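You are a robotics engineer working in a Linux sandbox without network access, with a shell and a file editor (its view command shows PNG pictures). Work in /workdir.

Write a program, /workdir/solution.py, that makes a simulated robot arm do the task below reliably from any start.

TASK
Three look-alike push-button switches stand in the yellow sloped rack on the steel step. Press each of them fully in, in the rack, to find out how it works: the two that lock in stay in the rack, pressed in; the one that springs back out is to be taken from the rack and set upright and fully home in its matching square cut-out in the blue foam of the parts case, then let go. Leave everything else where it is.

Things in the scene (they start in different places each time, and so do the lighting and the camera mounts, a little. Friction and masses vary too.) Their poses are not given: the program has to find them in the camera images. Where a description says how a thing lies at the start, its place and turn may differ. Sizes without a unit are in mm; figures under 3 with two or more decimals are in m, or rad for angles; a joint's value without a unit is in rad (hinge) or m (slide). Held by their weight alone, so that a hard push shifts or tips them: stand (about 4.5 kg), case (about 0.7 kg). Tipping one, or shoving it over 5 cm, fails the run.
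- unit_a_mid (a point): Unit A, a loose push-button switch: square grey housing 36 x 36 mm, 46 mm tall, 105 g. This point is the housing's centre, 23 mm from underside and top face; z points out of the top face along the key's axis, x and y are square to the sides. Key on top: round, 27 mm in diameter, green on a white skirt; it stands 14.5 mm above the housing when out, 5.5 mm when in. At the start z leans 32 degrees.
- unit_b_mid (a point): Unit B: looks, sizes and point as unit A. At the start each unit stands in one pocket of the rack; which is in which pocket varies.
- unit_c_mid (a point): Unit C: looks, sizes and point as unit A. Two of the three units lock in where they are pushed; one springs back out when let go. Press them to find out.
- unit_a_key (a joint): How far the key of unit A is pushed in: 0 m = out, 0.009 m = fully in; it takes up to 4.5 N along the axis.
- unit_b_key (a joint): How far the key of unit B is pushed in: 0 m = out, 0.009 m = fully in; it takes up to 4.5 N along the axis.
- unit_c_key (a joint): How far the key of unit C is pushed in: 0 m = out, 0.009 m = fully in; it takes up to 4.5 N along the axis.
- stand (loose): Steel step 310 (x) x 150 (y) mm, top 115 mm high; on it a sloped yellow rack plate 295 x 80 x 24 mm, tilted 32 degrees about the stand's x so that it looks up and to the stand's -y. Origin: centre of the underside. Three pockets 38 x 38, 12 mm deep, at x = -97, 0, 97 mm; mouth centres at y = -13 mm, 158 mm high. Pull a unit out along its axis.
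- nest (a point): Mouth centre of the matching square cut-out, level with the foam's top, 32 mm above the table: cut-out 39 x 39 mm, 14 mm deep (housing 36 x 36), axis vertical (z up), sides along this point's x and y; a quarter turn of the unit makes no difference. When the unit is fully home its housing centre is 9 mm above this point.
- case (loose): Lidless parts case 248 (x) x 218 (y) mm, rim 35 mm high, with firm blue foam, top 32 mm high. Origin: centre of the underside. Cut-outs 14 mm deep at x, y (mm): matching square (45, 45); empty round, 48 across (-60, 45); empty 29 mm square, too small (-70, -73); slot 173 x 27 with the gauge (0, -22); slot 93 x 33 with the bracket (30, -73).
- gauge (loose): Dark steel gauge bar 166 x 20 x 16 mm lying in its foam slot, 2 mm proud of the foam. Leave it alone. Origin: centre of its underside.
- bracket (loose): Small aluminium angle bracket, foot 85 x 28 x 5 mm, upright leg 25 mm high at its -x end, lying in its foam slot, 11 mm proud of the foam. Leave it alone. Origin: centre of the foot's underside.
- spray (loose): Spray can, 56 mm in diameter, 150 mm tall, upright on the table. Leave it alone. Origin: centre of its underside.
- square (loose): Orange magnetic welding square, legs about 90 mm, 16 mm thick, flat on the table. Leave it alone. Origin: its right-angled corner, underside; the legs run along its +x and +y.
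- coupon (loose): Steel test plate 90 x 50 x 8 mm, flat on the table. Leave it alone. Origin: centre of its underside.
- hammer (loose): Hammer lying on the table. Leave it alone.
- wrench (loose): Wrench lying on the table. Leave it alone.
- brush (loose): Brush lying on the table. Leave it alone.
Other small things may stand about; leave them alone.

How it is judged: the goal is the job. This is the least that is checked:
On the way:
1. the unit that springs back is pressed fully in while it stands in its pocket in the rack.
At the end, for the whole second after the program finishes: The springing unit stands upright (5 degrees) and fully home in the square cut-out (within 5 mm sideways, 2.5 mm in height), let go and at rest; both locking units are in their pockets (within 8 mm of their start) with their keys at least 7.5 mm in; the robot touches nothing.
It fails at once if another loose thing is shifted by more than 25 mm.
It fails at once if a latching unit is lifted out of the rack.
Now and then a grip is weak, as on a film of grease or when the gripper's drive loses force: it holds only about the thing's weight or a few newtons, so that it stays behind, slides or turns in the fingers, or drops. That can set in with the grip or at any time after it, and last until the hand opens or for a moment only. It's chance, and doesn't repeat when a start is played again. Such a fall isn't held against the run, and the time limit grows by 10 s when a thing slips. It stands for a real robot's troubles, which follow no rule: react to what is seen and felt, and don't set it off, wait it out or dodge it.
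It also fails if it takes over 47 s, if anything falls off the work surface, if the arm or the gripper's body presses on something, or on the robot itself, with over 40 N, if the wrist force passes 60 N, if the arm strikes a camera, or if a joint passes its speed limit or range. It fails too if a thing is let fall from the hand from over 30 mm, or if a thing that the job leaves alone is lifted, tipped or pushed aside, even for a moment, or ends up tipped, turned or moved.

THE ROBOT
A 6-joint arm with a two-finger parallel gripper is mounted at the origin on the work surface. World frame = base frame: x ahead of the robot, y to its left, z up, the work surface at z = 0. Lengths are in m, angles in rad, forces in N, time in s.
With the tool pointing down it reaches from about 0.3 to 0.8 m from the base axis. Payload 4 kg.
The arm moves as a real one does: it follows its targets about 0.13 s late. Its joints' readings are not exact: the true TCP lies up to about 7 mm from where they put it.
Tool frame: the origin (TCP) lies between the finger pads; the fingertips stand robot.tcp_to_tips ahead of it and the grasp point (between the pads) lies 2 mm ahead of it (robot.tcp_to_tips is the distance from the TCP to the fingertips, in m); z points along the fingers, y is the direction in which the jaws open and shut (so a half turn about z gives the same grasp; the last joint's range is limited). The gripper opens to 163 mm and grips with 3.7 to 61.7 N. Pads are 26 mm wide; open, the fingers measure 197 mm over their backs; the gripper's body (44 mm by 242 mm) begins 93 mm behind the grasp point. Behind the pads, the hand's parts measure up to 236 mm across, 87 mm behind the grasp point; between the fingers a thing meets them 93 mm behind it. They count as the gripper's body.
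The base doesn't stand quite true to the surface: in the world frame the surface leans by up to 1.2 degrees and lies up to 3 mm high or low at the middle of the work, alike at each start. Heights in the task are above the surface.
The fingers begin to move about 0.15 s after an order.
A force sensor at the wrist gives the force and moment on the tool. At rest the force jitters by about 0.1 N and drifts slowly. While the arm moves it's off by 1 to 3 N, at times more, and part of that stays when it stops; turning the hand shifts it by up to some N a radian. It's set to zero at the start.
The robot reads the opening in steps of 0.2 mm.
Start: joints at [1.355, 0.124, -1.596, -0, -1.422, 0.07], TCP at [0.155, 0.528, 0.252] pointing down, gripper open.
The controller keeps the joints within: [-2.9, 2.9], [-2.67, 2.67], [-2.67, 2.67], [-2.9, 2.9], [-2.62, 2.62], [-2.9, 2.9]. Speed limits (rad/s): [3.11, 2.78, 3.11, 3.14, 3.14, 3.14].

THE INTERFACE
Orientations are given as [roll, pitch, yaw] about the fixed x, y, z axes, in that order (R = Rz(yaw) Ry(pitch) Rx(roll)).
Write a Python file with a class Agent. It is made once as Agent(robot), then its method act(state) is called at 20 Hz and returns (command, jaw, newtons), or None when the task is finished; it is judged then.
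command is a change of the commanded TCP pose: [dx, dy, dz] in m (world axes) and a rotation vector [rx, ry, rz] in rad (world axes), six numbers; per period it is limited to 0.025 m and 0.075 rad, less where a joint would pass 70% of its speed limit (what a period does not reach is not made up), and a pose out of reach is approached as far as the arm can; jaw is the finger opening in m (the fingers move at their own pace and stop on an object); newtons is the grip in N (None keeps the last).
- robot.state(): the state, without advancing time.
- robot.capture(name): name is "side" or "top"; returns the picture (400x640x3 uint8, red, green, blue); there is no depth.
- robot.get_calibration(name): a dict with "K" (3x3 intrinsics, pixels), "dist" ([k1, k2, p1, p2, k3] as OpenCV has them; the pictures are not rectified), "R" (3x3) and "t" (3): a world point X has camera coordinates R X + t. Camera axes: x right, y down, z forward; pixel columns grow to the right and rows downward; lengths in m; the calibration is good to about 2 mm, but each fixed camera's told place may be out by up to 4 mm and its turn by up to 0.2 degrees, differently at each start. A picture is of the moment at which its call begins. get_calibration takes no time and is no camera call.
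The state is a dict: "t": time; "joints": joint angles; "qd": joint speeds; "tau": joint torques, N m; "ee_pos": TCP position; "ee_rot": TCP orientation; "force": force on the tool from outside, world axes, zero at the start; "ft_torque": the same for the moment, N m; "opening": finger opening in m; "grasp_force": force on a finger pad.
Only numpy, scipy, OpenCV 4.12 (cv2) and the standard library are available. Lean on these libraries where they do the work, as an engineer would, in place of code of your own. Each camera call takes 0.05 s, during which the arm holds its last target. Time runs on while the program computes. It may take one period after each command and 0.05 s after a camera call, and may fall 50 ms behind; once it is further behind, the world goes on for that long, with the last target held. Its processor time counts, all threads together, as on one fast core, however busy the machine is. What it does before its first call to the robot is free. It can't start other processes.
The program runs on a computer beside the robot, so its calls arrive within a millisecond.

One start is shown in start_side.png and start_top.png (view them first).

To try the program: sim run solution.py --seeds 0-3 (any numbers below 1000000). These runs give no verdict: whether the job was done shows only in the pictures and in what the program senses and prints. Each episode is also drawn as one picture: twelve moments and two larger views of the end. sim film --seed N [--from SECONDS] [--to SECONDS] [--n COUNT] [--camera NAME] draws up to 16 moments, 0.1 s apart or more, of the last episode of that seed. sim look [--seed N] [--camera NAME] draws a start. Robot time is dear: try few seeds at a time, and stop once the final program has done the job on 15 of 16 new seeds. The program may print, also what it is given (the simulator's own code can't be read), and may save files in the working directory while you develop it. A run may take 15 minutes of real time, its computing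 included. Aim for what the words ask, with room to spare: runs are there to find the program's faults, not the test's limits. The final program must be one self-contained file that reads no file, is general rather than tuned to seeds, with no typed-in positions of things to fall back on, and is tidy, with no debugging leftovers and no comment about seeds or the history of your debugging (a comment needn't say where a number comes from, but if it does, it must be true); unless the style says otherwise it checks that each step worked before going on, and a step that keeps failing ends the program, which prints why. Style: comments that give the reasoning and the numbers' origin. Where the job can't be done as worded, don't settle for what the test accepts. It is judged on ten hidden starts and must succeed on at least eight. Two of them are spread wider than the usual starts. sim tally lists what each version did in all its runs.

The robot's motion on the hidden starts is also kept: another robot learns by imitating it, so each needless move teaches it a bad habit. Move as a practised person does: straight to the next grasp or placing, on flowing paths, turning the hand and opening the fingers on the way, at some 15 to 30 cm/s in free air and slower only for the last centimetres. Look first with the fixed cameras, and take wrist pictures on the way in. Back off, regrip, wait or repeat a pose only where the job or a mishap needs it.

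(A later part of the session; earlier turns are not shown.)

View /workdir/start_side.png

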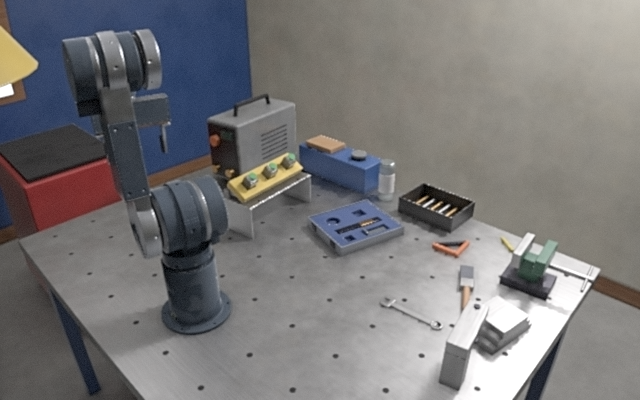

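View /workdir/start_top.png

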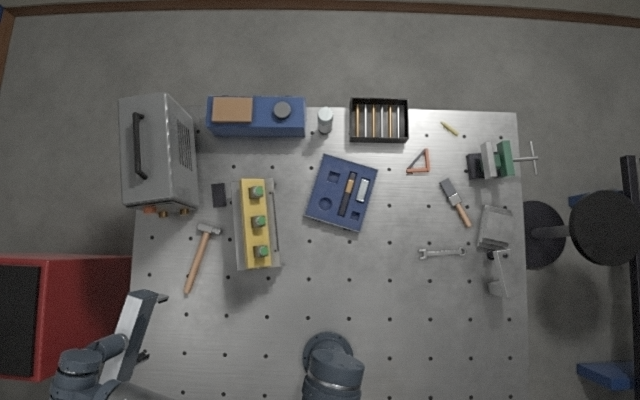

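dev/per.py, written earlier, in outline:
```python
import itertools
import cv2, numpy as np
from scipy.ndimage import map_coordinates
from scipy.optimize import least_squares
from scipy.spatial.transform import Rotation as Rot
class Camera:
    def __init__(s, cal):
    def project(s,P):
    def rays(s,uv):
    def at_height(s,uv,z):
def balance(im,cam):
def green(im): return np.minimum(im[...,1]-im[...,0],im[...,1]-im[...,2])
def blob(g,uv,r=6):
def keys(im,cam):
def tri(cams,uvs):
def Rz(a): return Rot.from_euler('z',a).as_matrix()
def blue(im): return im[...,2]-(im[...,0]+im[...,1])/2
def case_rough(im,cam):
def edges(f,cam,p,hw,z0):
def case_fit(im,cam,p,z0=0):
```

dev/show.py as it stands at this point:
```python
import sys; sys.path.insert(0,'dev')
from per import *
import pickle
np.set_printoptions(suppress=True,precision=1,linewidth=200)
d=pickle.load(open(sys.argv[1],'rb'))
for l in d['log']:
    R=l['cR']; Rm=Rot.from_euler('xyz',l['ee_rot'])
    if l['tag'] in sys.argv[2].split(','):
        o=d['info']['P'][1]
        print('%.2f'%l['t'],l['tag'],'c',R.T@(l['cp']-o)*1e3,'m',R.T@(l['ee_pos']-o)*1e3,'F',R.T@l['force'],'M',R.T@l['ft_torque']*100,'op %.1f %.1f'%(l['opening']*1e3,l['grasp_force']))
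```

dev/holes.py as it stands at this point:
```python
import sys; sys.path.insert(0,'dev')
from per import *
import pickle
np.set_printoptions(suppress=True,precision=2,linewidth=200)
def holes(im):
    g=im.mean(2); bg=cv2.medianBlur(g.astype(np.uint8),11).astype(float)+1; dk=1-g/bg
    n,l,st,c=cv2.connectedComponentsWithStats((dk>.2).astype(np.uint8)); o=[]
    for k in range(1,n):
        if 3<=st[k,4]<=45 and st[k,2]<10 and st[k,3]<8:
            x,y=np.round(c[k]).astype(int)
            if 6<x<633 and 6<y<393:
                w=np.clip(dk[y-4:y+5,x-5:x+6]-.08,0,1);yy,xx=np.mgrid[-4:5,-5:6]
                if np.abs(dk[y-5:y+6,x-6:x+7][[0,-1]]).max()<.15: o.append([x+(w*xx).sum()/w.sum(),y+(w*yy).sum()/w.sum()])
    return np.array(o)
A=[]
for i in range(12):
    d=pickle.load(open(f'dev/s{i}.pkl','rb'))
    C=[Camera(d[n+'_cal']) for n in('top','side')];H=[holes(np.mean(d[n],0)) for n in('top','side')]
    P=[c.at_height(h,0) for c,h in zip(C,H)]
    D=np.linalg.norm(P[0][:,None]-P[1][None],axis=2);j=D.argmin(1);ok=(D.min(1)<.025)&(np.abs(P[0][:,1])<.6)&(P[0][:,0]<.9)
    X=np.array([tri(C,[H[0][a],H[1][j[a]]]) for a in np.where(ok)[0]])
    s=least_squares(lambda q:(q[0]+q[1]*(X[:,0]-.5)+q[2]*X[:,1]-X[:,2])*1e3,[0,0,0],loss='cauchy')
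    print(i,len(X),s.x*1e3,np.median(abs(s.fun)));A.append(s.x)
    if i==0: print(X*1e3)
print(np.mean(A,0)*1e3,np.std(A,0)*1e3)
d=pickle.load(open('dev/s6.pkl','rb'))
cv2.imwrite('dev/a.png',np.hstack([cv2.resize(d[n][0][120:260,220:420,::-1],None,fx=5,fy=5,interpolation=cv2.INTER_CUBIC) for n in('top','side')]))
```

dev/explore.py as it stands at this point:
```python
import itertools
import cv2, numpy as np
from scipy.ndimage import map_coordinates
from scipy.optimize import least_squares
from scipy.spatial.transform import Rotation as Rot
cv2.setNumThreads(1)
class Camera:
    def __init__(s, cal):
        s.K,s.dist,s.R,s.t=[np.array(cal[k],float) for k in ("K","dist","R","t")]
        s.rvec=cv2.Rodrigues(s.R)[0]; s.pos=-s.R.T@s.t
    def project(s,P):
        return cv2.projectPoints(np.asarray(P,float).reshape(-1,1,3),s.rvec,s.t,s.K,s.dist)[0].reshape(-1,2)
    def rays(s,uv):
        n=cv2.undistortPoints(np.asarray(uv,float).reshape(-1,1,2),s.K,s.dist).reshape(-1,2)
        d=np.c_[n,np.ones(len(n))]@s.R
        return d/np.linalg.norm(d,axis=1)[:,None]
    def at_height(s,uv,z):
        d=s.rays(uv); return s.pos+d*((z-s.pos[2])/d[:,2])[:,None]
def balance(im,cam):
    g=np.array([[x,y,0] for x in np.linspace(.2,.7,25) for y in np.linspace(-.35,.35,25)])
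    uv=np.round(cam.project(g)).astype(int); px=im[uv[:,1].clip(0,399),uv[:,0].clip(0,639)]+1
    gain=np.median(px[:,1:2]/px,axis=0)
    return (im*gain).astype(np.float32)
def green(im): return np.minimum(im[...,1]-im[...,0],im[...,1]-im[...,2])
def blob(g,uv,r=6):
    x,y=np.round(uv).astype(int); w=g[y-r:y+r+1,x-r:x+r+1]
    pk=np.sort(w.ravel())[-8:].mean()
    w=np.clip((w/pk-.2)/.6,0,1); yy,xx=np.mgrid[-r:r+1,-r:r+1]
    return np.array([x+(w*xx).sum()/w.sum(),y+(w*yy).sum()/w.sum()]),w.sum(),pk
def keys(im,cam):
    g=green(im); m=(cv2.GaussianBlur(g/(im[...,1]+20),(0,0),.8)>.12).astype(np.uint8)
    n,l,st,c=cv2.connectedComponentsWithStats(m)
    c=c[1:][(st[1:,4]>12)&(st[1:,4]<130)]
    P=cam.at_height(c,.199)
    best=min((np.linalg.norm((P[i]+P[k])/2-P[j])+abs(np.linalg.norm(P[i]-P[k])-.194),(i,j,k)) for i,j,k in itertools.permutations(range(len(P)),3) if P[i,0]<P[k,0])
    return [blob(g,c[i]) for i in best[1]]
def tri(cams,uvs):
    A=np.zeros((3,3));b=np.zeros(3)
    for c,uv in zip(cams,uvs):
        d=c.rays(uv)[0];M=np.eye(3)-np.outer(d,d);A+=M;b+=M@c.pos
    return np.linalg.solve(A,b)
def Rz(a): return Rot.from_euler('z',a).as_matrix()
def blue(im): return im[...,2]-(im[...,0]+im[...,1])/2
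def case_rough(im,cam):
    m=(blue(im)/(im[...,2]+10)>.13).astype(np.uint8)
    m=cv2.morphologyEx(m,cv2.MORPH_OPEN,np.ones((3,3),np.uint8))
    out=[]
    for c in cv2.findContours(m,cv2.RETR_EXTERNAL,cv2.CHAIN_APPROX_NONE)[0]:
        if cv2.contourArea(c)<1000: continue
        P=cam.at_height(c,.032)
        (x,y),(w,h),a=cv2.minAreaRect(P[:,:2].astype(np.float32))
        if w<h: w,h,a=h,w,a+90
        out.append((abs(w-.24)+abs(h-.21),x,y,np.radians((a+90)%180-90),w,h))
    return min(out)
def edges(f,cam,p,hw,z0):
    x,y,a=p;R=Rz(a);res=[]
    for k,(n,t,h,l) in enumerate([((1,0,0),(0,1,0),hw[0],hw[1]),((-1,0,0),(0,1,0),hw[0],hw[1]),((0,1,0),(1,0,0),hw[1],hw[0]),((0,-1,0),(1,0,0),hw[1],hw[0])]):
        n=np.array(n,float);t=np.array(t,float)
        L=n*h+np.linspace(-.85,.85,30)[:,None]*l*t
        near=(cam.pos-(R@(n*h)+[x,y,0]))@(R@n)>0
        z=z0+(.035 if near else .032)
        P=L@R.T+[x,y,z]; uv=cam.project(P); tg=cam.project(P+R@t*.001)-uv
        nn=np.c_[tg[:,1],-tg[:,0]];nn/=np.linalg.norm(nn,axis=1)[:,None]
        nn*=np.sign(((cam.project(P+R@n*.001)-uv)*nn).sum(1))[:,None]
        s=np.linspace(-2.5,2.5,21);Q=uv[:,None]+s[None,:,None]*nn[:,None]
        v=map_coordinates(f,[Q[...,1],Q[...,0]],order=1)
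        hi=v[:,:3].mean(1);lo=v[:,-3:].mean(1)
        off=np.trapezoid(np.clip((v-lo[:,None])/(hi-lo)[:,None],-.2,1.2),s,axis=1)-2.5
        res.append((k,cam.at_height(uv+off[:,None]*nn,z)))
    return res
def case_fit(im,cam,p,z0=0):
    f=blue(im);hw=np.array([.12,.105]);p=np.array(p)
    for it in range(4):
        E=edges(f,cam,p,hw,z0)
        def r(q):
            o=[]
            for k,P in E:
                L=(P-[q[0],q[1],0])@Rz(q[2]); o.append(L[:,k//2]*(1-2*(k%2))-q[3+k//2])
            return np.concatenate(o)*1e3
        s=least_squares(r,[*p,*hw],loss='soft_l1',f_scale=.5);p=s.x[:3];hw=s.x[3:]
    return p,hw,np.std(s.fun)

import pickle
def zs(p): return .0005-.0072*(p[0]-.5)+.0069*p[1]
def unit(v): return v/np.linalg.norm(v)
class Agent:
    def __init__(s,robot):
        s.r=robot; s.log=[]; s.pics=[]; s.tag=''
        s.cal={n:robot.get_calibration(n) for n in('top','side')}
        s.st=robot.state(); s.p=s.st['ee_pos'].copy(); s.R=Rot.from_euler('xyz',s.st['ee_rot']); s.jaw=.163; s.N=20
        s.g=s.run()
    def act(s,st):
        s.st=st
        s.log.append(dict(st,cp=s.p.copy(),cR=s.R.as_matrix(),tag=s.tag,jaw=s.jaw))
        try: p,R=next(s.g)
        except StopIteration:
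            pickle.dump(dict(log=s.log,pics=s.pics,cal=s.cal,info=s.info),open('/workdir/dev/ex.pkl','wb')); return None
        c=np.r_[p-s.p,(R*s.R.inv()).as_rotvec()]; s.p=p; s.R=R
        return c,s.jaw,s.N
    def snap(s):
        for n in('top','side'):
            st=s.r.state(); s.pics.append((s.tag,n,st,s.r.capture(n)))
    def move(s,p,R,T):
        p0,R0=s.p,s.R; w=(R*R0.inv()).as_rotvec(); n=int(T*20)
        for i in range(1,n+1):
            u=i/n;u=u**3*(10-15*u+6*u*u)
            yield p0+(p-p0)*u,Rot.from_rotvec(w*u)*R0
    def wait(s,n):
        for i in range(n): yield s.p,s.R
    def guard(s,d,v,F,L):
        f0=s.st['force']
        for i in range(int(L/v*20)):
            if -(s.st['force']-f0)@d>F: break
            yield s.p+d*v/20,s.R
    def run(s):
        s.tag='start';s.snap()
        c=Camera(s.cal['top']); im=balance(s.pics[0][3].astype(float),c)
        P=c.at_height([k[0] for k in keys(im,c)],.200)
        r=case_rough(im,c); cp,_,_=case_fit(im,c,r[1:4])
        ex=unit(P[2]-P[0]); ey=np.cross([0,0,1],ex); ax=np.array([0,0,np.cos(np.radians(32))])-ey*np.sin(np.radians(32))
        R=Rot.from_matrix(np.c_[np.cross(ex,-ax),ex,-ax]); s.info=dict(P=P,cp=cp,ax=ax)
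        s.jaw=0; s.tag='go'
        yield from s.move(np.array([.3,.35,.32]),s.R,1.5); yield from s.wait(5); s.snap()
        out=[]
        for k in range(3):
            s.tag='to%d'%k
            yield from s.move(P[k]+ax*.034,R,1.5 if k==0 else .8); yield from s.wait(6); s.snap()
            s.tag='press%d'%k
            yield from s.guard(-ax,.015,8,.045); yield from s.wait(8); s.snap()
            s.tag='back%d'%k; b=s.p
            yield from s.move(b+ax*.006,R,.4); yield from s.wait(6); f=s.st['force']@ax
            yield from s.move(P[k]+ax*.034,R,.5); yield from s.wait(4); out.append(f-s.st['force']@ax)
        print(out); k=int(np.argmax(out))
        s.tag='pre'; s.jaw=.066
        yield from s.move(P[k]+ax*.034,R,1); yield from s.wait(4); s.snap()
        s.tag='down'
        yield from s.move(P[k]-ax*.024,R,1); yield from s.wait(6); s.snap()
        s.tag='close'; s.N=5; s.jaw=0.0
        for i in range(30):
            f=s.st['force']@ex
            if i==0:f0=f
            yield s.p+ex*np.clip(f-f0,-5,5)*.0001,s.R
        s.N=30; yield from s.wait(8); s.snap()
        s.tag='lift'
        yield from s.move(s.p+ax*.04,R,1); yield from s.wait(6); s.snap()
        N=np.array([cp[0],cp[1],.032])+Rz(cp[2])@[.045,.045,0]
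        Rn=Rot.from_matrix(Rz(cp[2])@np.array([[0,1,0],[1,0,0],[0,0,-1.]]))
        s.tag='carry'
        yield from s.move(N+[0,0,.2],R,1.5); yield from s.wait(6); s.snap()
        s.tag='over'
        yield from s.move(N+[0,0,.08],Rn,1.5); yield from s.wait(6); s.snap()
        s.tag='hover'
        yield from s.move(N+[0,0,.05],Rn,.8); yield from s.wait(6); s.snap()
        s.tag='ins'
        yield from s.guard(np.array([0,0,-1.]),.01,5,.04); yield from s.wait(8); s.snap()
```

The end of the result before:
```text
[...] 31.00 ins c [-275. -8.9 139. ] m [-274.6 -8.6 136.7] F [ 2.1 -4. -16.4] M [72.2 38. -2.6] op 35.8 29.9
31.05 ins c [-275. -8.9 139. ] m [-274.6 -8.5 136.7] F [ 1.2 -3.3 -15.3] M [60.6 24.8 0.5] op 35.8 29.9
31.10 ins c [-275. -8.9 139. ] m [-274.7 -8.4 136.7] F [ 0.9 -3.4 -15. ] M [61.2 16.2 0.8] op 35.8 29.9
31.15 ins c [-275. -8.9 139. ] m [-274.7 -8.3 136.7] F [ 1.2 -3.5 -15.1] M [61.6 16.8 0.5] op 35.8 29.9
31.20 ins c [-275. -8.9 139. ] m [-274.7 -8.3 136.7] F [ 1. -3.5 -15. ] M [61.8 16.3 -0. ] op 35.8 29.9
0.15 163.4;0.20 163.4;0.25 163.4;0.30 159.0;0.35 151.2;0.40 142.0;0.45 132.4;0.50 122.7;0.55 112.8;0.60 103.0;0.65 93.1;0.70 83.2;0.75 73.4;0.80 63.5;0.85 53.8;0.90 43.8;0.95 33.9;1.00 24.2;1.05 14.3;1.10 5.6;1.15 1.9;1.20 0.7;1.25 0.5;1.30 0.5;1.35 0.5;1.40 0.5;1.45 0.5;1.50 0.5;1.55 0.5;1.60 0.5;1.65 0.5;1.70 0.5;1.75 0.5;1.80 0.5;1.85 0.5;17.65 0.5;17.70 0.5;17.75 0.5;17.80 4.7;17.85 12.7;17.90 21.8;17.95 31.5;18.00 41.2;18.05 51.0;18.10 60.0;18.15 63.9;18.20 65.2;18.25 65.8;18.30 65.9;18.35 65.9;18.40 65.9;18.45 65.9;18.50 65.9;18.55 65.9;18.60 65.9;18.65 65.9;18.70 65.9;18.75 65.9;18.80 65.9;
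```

```bash
cd /workdir; cat > dev/kin.py <<'E'
import sys; sys.path.insert(0,'dev')
from per import *
import pickle
np.set_printoptions(suppress=True,precision=4,linewidth=200)
d=pickle.load(open('dev/ex2.pkl','rb'));L=d['log'][::6]
Q=np.array([l['joints'] for l in L]);P=np.array([l['ee_pos'] for l in L]);R=Rot.from_euler('xyz',[l['ee_rot'] for l in L])
best=[]
for sg in itertools.product([1,-1],repeat=5):
    ax=np.array([[0,0,1],[0,sg[0],0],[0,sg[1],0],[0,0,sg[2]],[0,sg[3],0],[0,0,sg[4]]],float)
    C=[Rot.identity(len(Q))]
    for j in range(6): C.append(C[-1]*Rot.from_rotvec(Q[:,j:j+1]*ax[j]))
    E=C[-1].inv()*R; m=E.mean(); best.append(((E*m.inv()).magnitude().std(),sg,C,m))
best.sort(key=lambda b:b[0]);e,sg,C,m=best[0];print(e,sg,m.as_matrix(),best[1][:2])
M=[c.as_matrix() for c in C]
cols=[(0,2),(1,0),(1,1),(2,0),(2,2),(3,0),(3,2),(4,1),(5,0),(6,0),(6,1),(6,2)]
A=np.stack([M[j][:,:,k].ravel() for j,k in cols],1);x=np.linalg.lstsq(A,P.ravel(),rcond=None)[0]
print(list(zip(cols,x.round(4))),np.abs(A@x-P.ravel()).max())
# sensor lever
for tag in('back0','back1','back2'):
    S=[l for l in d['log'] if l['tag']==tag]; f0=np.mean([l['cR'].T@l['force'] for l in S[-4:]],0); m0=np.mean([l['cR'].T@l['ft_torque'] for l in S[-4:]],0)
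    S=[l for l in d['log'] if l['tag'] in(tag,'press'+tag[-1]) and l['grasp_force']>3]
    F=np.array([l['cR'].T@l['force'] for l in S])-f0;T=np.array([l['cR'].T@l['ft_torque'] for l in S])-m0
    s=least_squares(lambda r:(np.cross(r,F)-T).ravel(),[0,0,.2]);print(s.x,s.fun.std())
E
python3 dev/kin.py
cat > dev/bund.py <<'E'
import sys; sys.path.insert(0,'dev')
from per import *
import pickle
exec(open('dev/holes.py').read().split('A=[]')[0].split('linewidth=200)')[1])
np.set_printoptions(suppress=True,precision=1,linewidth=200)
N=np.array([.0072,-.0069,1]);N/=np.linalg.norm(N);O=np.array([.5,0,.0005])
RT=Rot.align_vectors([N],[[0,0,1]])[0].as_matrix(); T0=O-RT@[.5,0,0]
def mk(cal,x):
    c=Camera(cal);pos=RT.T@(c.pos-T0)+x[:3];R=c.R@RT@Rot.from_rotvec(x[3:]).as_matrix()
    return Camera(dict(cal,R=R,t=-R@pos))
for i in range(12):
    d=pickle.load(open(f'dev/s{i}.pkl','rb'));nm=('top','side')
    C=[mk(d[n+'_cal'],np.zeros(6)) for n in nm];H=[holes(np.mean(d[n][:2],0)) for n in nm]
    P=[c.at_height(h,0) for c,h in zip(C,H)]
    D=np.linalg.norm(P[0][:,None]-P[1][None],axis=2);j=D.argmin(1);ok=(D.min(1)<.03)&(np.abs(P[0][:,1])<.6)&(P[0][:,0]<.9)
    sg=np.tile([.0023]*3+[.0015]*3,2)
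    def r(x):
        a,b=mk(d['top_cal'],(x*sg)[:6]),mk(d['side_cal'],(x*sg)[6:])
        return np.r_[(b.project(a.at_height(H[0][ok],0))-H[1][j[ok]]).ravel()/.15,x]
    s=least_squares(r,np.zeros(12),loss='soft_l1',f_scale=2);C=[mk(d[n+'_cal'],(s.x*sg)[6*k:6*k+6]) for k,n in enumerate(nm)]
    I=[balance(np.mean(d[n][:2],0),c) for n,c in zip(nm,C)]
    K=[k[0] for k in keys(I[0],C[0])];Pk=C[0].at_height(K,.1991);K2=[blob(green(I[1]),u)[0] for u in C[1].project(Pk)]
    print(i,ok.sum(),'res %.2f'%np.median(abs(s.fun[:-12])*.15),s.x,'keys',(K2-C[1].project(Pk)).ravel(),np.linalg.norm(np.diff(Pk,axis=0),axis=1)*1e3)
    rr=case_rough(I[0],C[0])
    for gam in(1,2.2):
        o=[case_fit(255*(a/255)**gam,c,rr[1:4]) for a,c in zip(I,C)]
        print('     ',gam,(o[1][0]-o[0][0])*[1e3,1e3,57.3],o[0][1]*2e3,o[1][1]*2e3,round(o[0][2],2),round(o[1][2],2))
E
python3 dev/bund.py
```

```text
2.055889238012678e-16 (1, -1, 1, -1, 1) [[-1. -0.  0.]
 [ 0. -1.  0.]
 [ 0.  0.  1.]] (np.float64(0.09948914928836682), (-1, 1, -1, 1, 1))
[((0, 2), np.float64(0.2974)), ((1, 0), np.float64(-0.0)), ((1, 1), np.float64(0.0154)), ((2, 0), np.float64(0.0)), ((2, 2), np.float64(0.362)), ((3, 0), np.float64(-0.0)), ((3, 2), np.float64(0.5095)), ((4, 1), np.float64(-0.054)), ((5, 0), np.float64(-0.0)), ((6, 0), np.float64(-0.0)), ((6, 1), np.float64(-0.0)), ((6, 2), np.float64(0.3285))] 9.43689570931383e-16
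[-0.0013 -0.0123  0.2072] 0.02170558981575472
[-0.0061 -0.0116  0.219 ] 0.02468181790334324
[-0.0082 -0.0054  0.2287] 0.02276420153313185
0 19 res 0.06 [-0.  -0.4 -0.2  0.9 -0.3 -0.4  0.   0.4  0.8  1.2  2.4  0.1] keys [-0.6  0.6 -0.6  0.2 -0.5  0.6] [96.5 96.8]
      1 [0.3 0.6 0. ] [238.5 209.5] [237.7 211.5] 0.18 0.73
      2.2 [ 0.2 -1.8 -0. ] [246.4 220.3] [245.2 212.2] 0.39 0.54
1 17 res 0.05 [ 0.4 -0.9 -0.1  2.2  0.4  0.4 -0.4  0.9  0.7  0.   0.9 -1.3] keys [-0.1  0.4 -0.1  0.4 -0.1  0.2] [96.5 96.6]
      1 [0.1 0.2 0.1] [239.2 210.5] [238.3 211.4] 0.24 1.15
      2.2 [-1.2 -2.4  0.2] [240.5 213.3] [241.9 210.4] 0.33 0.75
2 23 res 0.07 [-0.1  0.5 -0.5  0.3 -0.6 -0.4  0.1 -0.5  0.4  1.2 -1.   0.8] keys [-0.4  0.8 -0.2  0.6 -0.3  0.3] [96.9 96.8]
      1 [0.4 0.7 0. ] [239.2 209.9] [241.  211.7] 0.17 0.28
      2.2 [ 0.2 -2.2  0.1] [241.8 216.7] [244.6 211.5] 0.2 0.56
3 22 res 0.07 [-0.6  0.6 -0.4 -0.9  1.5  0.8  0.6 -0.6  0.7 -2.  -0.6 -0.1] keys [0.5 0.7 0.4 0.6 0.  0.5] [97.1 96.7]
      1 [-0.1  0.4 -0.1] [238.7 209.8] [238.2 210.8] 0.18 0.26
      2.2 [-1.7 -1.3 -0.1] [242.4 215.7] [245.1 214.6] 0.26 0.6
4 20 res 0.07 [ 0.3 -0.3 -0.5  0.6 -0.1 -1.9 -0.3  0.3  0.7  1.4  0.4  1.1] keys [-0.6  0.2 -0.6  0.2 -0.4  0.4] [96.5 96.8]
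      1 [-0.1  1.   0.2] [236.7 208.8] [236.4 209.4] 0.22 1.73
      2.2 [-0.5 -0.4  0.1] [240.6 214. ] [238.6 211.3] 0.24 1.03
5 20 res 0.08 [ 0.2 -0.8  0.6 -0.3 -0.3 -1.1 -0.2  0.8 -0.3  1.2 -0.5  0.4] keys [-0.5  0.8 -0.5  0.7  0.  -0.1] [96.7 96.6]
      1 [-0.   0.9 -0. ] [239.3 209.7] [238.3 210.9] 0.18 0.4
      2.2 [-0.6 -0.9  0. ] [239.6 213.5] [240.3 210.7] 0.24 0.32
6 22 res 0.06 [-0.3  0.6  0.1 -0.7 -0.5 -0.1  0.3 -0.6 -0.5 -0.1 -0.2  0.6] keys [0.  1.  0.  0.7 0.9 0.5] [96.7 96.7]
      1 [-0.4 -0.2 -0.1] [239.2 210.6] [239.3 211. ] 0.15 0.39
      2.2 [ 1.5 -2.1  0.2] [241.3 213.4] [246.  211.2] 0.26 0.63
7 17 res 0.06 [ 0.2  0.9 -0.6 -0.7 -0.1  1.8 -0.2 -0.9 -0.3 -0.6 -1.4 -1.1] keys [-0.5  0.9 -0.4  0.5 -0.2  0.6] [96.4 96.8]
      1 [0.7 0.7 0.1] [239.  210.7] [239.3 212.3] 0.18 0.88
      2.2 [-0.6 -1.9  0.1] [240.3 212.3] [244.2 211.5] 0.24 0.61
8 23 res 0.04 [ 0.2 -0.4 -0.4  0.3 -0.1 -0.6 -0.2  0.4  0.9 -0.3  0.7  0.2] keys [-0.3  0.9 -0.1  1.   0.   0.5] [96.5 96.6]
      1 [0.5 0.8 0.1] [238.9 210.1] [238.3 210.8] 0.21 0.45
      2.2 [0.5 0.3 0.1] [241.6 214.5] [239.  211.3] 0.33 0.42
9 20 res 0.06 [-0.2 -0.2 -0.5  0.1 -2.5 -1.6  0.2  0.2  1.4  2.1  0.8  1.6] keys [-0.6  0.9 -0.2  0.7 -0.1  0.5] [95.9 96.5]
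      1 [-0.5 -0.2 -0. ] [239.2 210. ] [238.5 210.9] 0.2 0.36
      2.2 [-0.6 -2.8 -0. ] [242. 218.] [242.5 210.9] 0.34 0.38
10 21 res 0.06 [ 0.9  0.  -0.4 -0.2  0.6 -0.3 -0.9 -0.  -0.3  1.4  0.1 -0.1] keys [-0.4  0.8 -0.3  0.7 -0.1  0.5] [96.7 96.6]
      1 [ 0.2  0.1 -0. ] [239.3 210.8] [239.4 211.4] 0.18 0.27
      2.2 [-0.8 -1.8 -0.1] [242.  213.1] [241.5 211.7] 0.35 0.32
11 20 res 0.08 [-0.2  0.5  0.1  0.7  0.6 -0.4  0.2 -0.5 -0.4  1.5  0.8  0.8] keys [-0.7  0.3 -0.8  0.2 -0.6  0.3] [97.1 96.5]
      1 [-0.4  0.8  0.1] [237.8 209.3] [237.2 211.1] 0.22 1.29
      2.2 [-1.1 -1.7  0.2] [238.4 211.3] [239.1 209.9] 0.3 0.71
```

```bash
cd /workdir; python3 - <<'E'
s=open('dev/explore.py').read()
a=s.index("        out=[]\n        for k in range(3):"); b=s.index("        s.tag='pre'")
s=s[:a]+"        k=1; s.jaw=.066\n"+s[b:]
s=s.replace("yield from s.move(P[k]+ax*.034,R,1); yield","yield from s.move(P[k]+ax*.034,R,2); yield").replace("P[k]-ax*.024","P[k]-ax*.0185").replace("s.N=30;","s.N=50;")
a=s.index("        N=np.array([cp[0]")
s=s[:a]+'''        s.tag='up'
        yield from s.move(np.array([.5,.05,.45]),R,1.5)
        R1=Rot.from_matrix(np.c_[[0,0,1],[1,0,0],[0,1,0]])
        yield from s.move(np.array([.42,.05,.85]),R1,4); yield from s.wait(10); s.snap();s.snap();s.snap()
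        s.tag='turn'
        yield from s.move(s.p,R1*Rot.from_rotvec([0,0,-np.pi/2]),2); yield from s.wait(10); s.snap();s.snap();s.snap()
'''
open('dev/explore2.py','w').write(s)
E
sim run dev/explore2.py --seeds 2; cp dev/ex.pkl dev/exc.pkl
cat > dev/close.py <<'E'
import sys; sys.path.insert(0,'dev')
from per import *
import pickle
d=pickle.load(open('dev/exc.pkl','rb'));c=Camera(d['cal']['top']);o=[]
for tag,axs in(('up',1),('turn',0)):
    S=[p for p in d['pics'] if p[0]==tag and p[1]=='top'];st=S[0][2];im=np.mean([p[3] for p in S],0).astype(np.float32)
    R=Rot.from_euler('xyz',st['ee_rot']).as_matrix();print(st['ee_pos'],R.round(2),st['joints'],R.T@(c.pos-st['ee_pos']))
    a,z=np.meshgrid(np.arange(-70,70,1/6),np.arange(-120,60,1/6));L=np.zeros(a.shape+(3,));L[...,axs]=a;L[...,2]=z
    uv=c.project(L.reshape(-1,3)/1e3@R.T+st['ee_pos']).reshape(a.shape+(2,)).astype(np.float32)
    t=cv2.remap(im,uv[...,0],uv[...,1],cv2.INTER_CUBIC)[...,::-1]*1.4;t=t.clip(0,255).astype(np.uint8).copy()
    for k in range(-120,60,10): cv2.putText(t,'-- %d'%k,(0,(k+120)*6+4),0,.5,(0,0,255))
    for k in range(-60,70,10): cv2.putText(t,'|%d'%k,((k+70)*6,1070),0,.5,(0,0,255))
    o.append(t)
cv2.imwrite('dev/a.png',np.hstack(o))
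E
python3 dev/close.py;python3 dev/show.py dev/exc.pkl close | head -22 | sed 's/  */ /g'
```

View /workdir/dev/a.png

```text
seed 2: ran (19.45 s)
  peaks (forces smoothed over 0.04 s; joint_speed as a share of its limit): {'wrist_N': 14.08, 'joint_speed': 0.5}
seed 2 drawn, picture: /workdir/pics/film_14_2.png
1 run
[0.42012311 0.05047143 0.85082028] [[ 0.  1. -0.]
 [-0.  0.  1.]
 [ 1. -0.  0.]] [-0.65117491  0.07735114 -1.00964147  1.91310722 -2.13636189 -0.98606166] [ 0.43739276 -0.02531712 -0.00980898]
[0.42038316 0.05026882 0.85110562] [[-1. -0. -0.]
 [-0. -0.  1.]
 [-0.  1.  0.]] [-0.65119868  0.07886282 -1.00694407  1.91309822 -2.13634192 -2.55602585] [ 0.02553035  0.43710283 -0.00992004]
5.70 close c [-0. -0. 18.5] m [ 0.8 0.4 17.8] F [ 0.1 0.1 -0.1] M [ 2.4 -44.8 0.5] op 65.9 0.0
5.75 close c [-0. 0. 18.5] m [ 0.8 0.4 17.9] F [-0.1 0.1 -0.1] M [ -1.7 -43.7 0.7] op 65.9 0.0
5.80 close c [ 0. 0. 18.5] m [ 0.8 0.3 17.9] F [ 0. 0.1 -0. ] M [ 0.4 -44.3 -0.7] op 65.9 0.0
5.85 close c [ 0. 0. 18.5] m [ 0.8 0.2 18. ] F [-0.1 -0.1 -0.1] M [ 1.3 -44. -1.5] op 61.8 0.0
5.90 close c [ 0. 0. 18.5] m [ 0.7 0.2 18. ] F [ 0.1 -0. -0. ] M [ 0.3 -43.7 0.2] op 53.8 0.0
5.95 close c [ 0. 0. 18.5] m [ 0.7 0.2 18.1] F [-0.3 1.3 -0.4] M [ 5.3 -49.9 -0.5] op 44.7 0.8
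6.00 close c [ 0. 0.2 18.5] m [ 0.8 -0.4 18.1] F [ 0.7 -10.1 -6.8] M [222.5 -32.1 10.2] op 42.5 5.0
6.05 close c [ 0. -0.3 18.5] m [ 0.9 -0.6 18.2] F [ 3.4 -10.4 -7.5] M [225.9 11.5 12.6] op 40.7 5.1
6.10 close c [ 0. -0.8 18.5] m [ 0.9 -0.7 18.3] F [ 4.1 -10. -7.9] M [224.5 32.8 13.4] op 39.5 5.1
6.15 close c [-0. -1.3 18.5] m [ 0.8 -0.9 18.4] F [ 4.6 -9.9 -9.4] M [226.9 34.4 15.4] op 38.5 5.0
6.20 close c [-0. -1.8 18.5] m [ 0.6 -1.4 18.8] F [ 2.6 -9.4 -9.3] M [224.1 2.1 10.8] op 37.6 5.0
6.25 close c [-0. -2.3 18.5] m [ 0.4 -2. 19.3] F [ 1.7 -9.9 -9.9] M [224.3 -9. 10. ] op 36.4 5.0
6.30 close c [-0. -2.8 18.5] m [ 0.4 -2.2 19.5] F [ 2.6 -0.8 -9.3] M [34.8 10.3 9.2] op 36.0 5.0
6.35 close c [-0. -2.9 18.5] m [ 0.4 -2.3 19.4] F [ 0.9 -0.3 -3.1] M [ 19.8 -34. 3.7] op 36.0 5.0
6.40 close c [-0. -2.9 18.5] m [ 0.4 -2.4 19.4] F [ 1. 1. -3.5] M [-17.3 -15.8 0.7] op 36.0 5.0
6.45 close c [-0. -2.8 18.5] m [ 0.5 -2.5 19.4] F [ 0.4 1.2 -1.7] M [-14.1 -34.5 1.3] op 36.0 5.0
6.50 close c [-0. -2.7 18.5] m [ 0.5 -2.7 19.4] F [-0.8 0.4 -0.5] M [ -3.5 -53.7 -0.4] op 36.0 5.0
6.55 close c [-0. -2.7 18.5] m [ 0.5 -2.9 19.4] F [-0.7 0.4 0.5] M [ 0.1 -54.8 -0.3] op 36.0 5.0
6.60 close c [-0. -2.6 18.5] m [ 0.6 -2.9 19.3] F [-0.8 -0. 0.8] M [ 1.1 -53.2 0.2] op 36.0 5.0
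6.65 close c [-0. -2.6 18.5] m [ 0.6 -2.9 19.3] F [-0.8 0.1 1. ] M [ -0.3 -53.7 -0.7] op 36.0 5.0
6.70 close c [-0. -2.6 18.5] m [ 0.6 -2.9 19.2] F [-0.6 0.3 1. ] M [ 0.8 -52.6 1.1] op 36.0 5.0
6.75 close c [-0. -2.6 18.5] m [ 0.7 -2.8 19.2] F [-0.5 0.4 0.9] M [ -0.3 -53.5 -0.5] op 36.0 5.0
```

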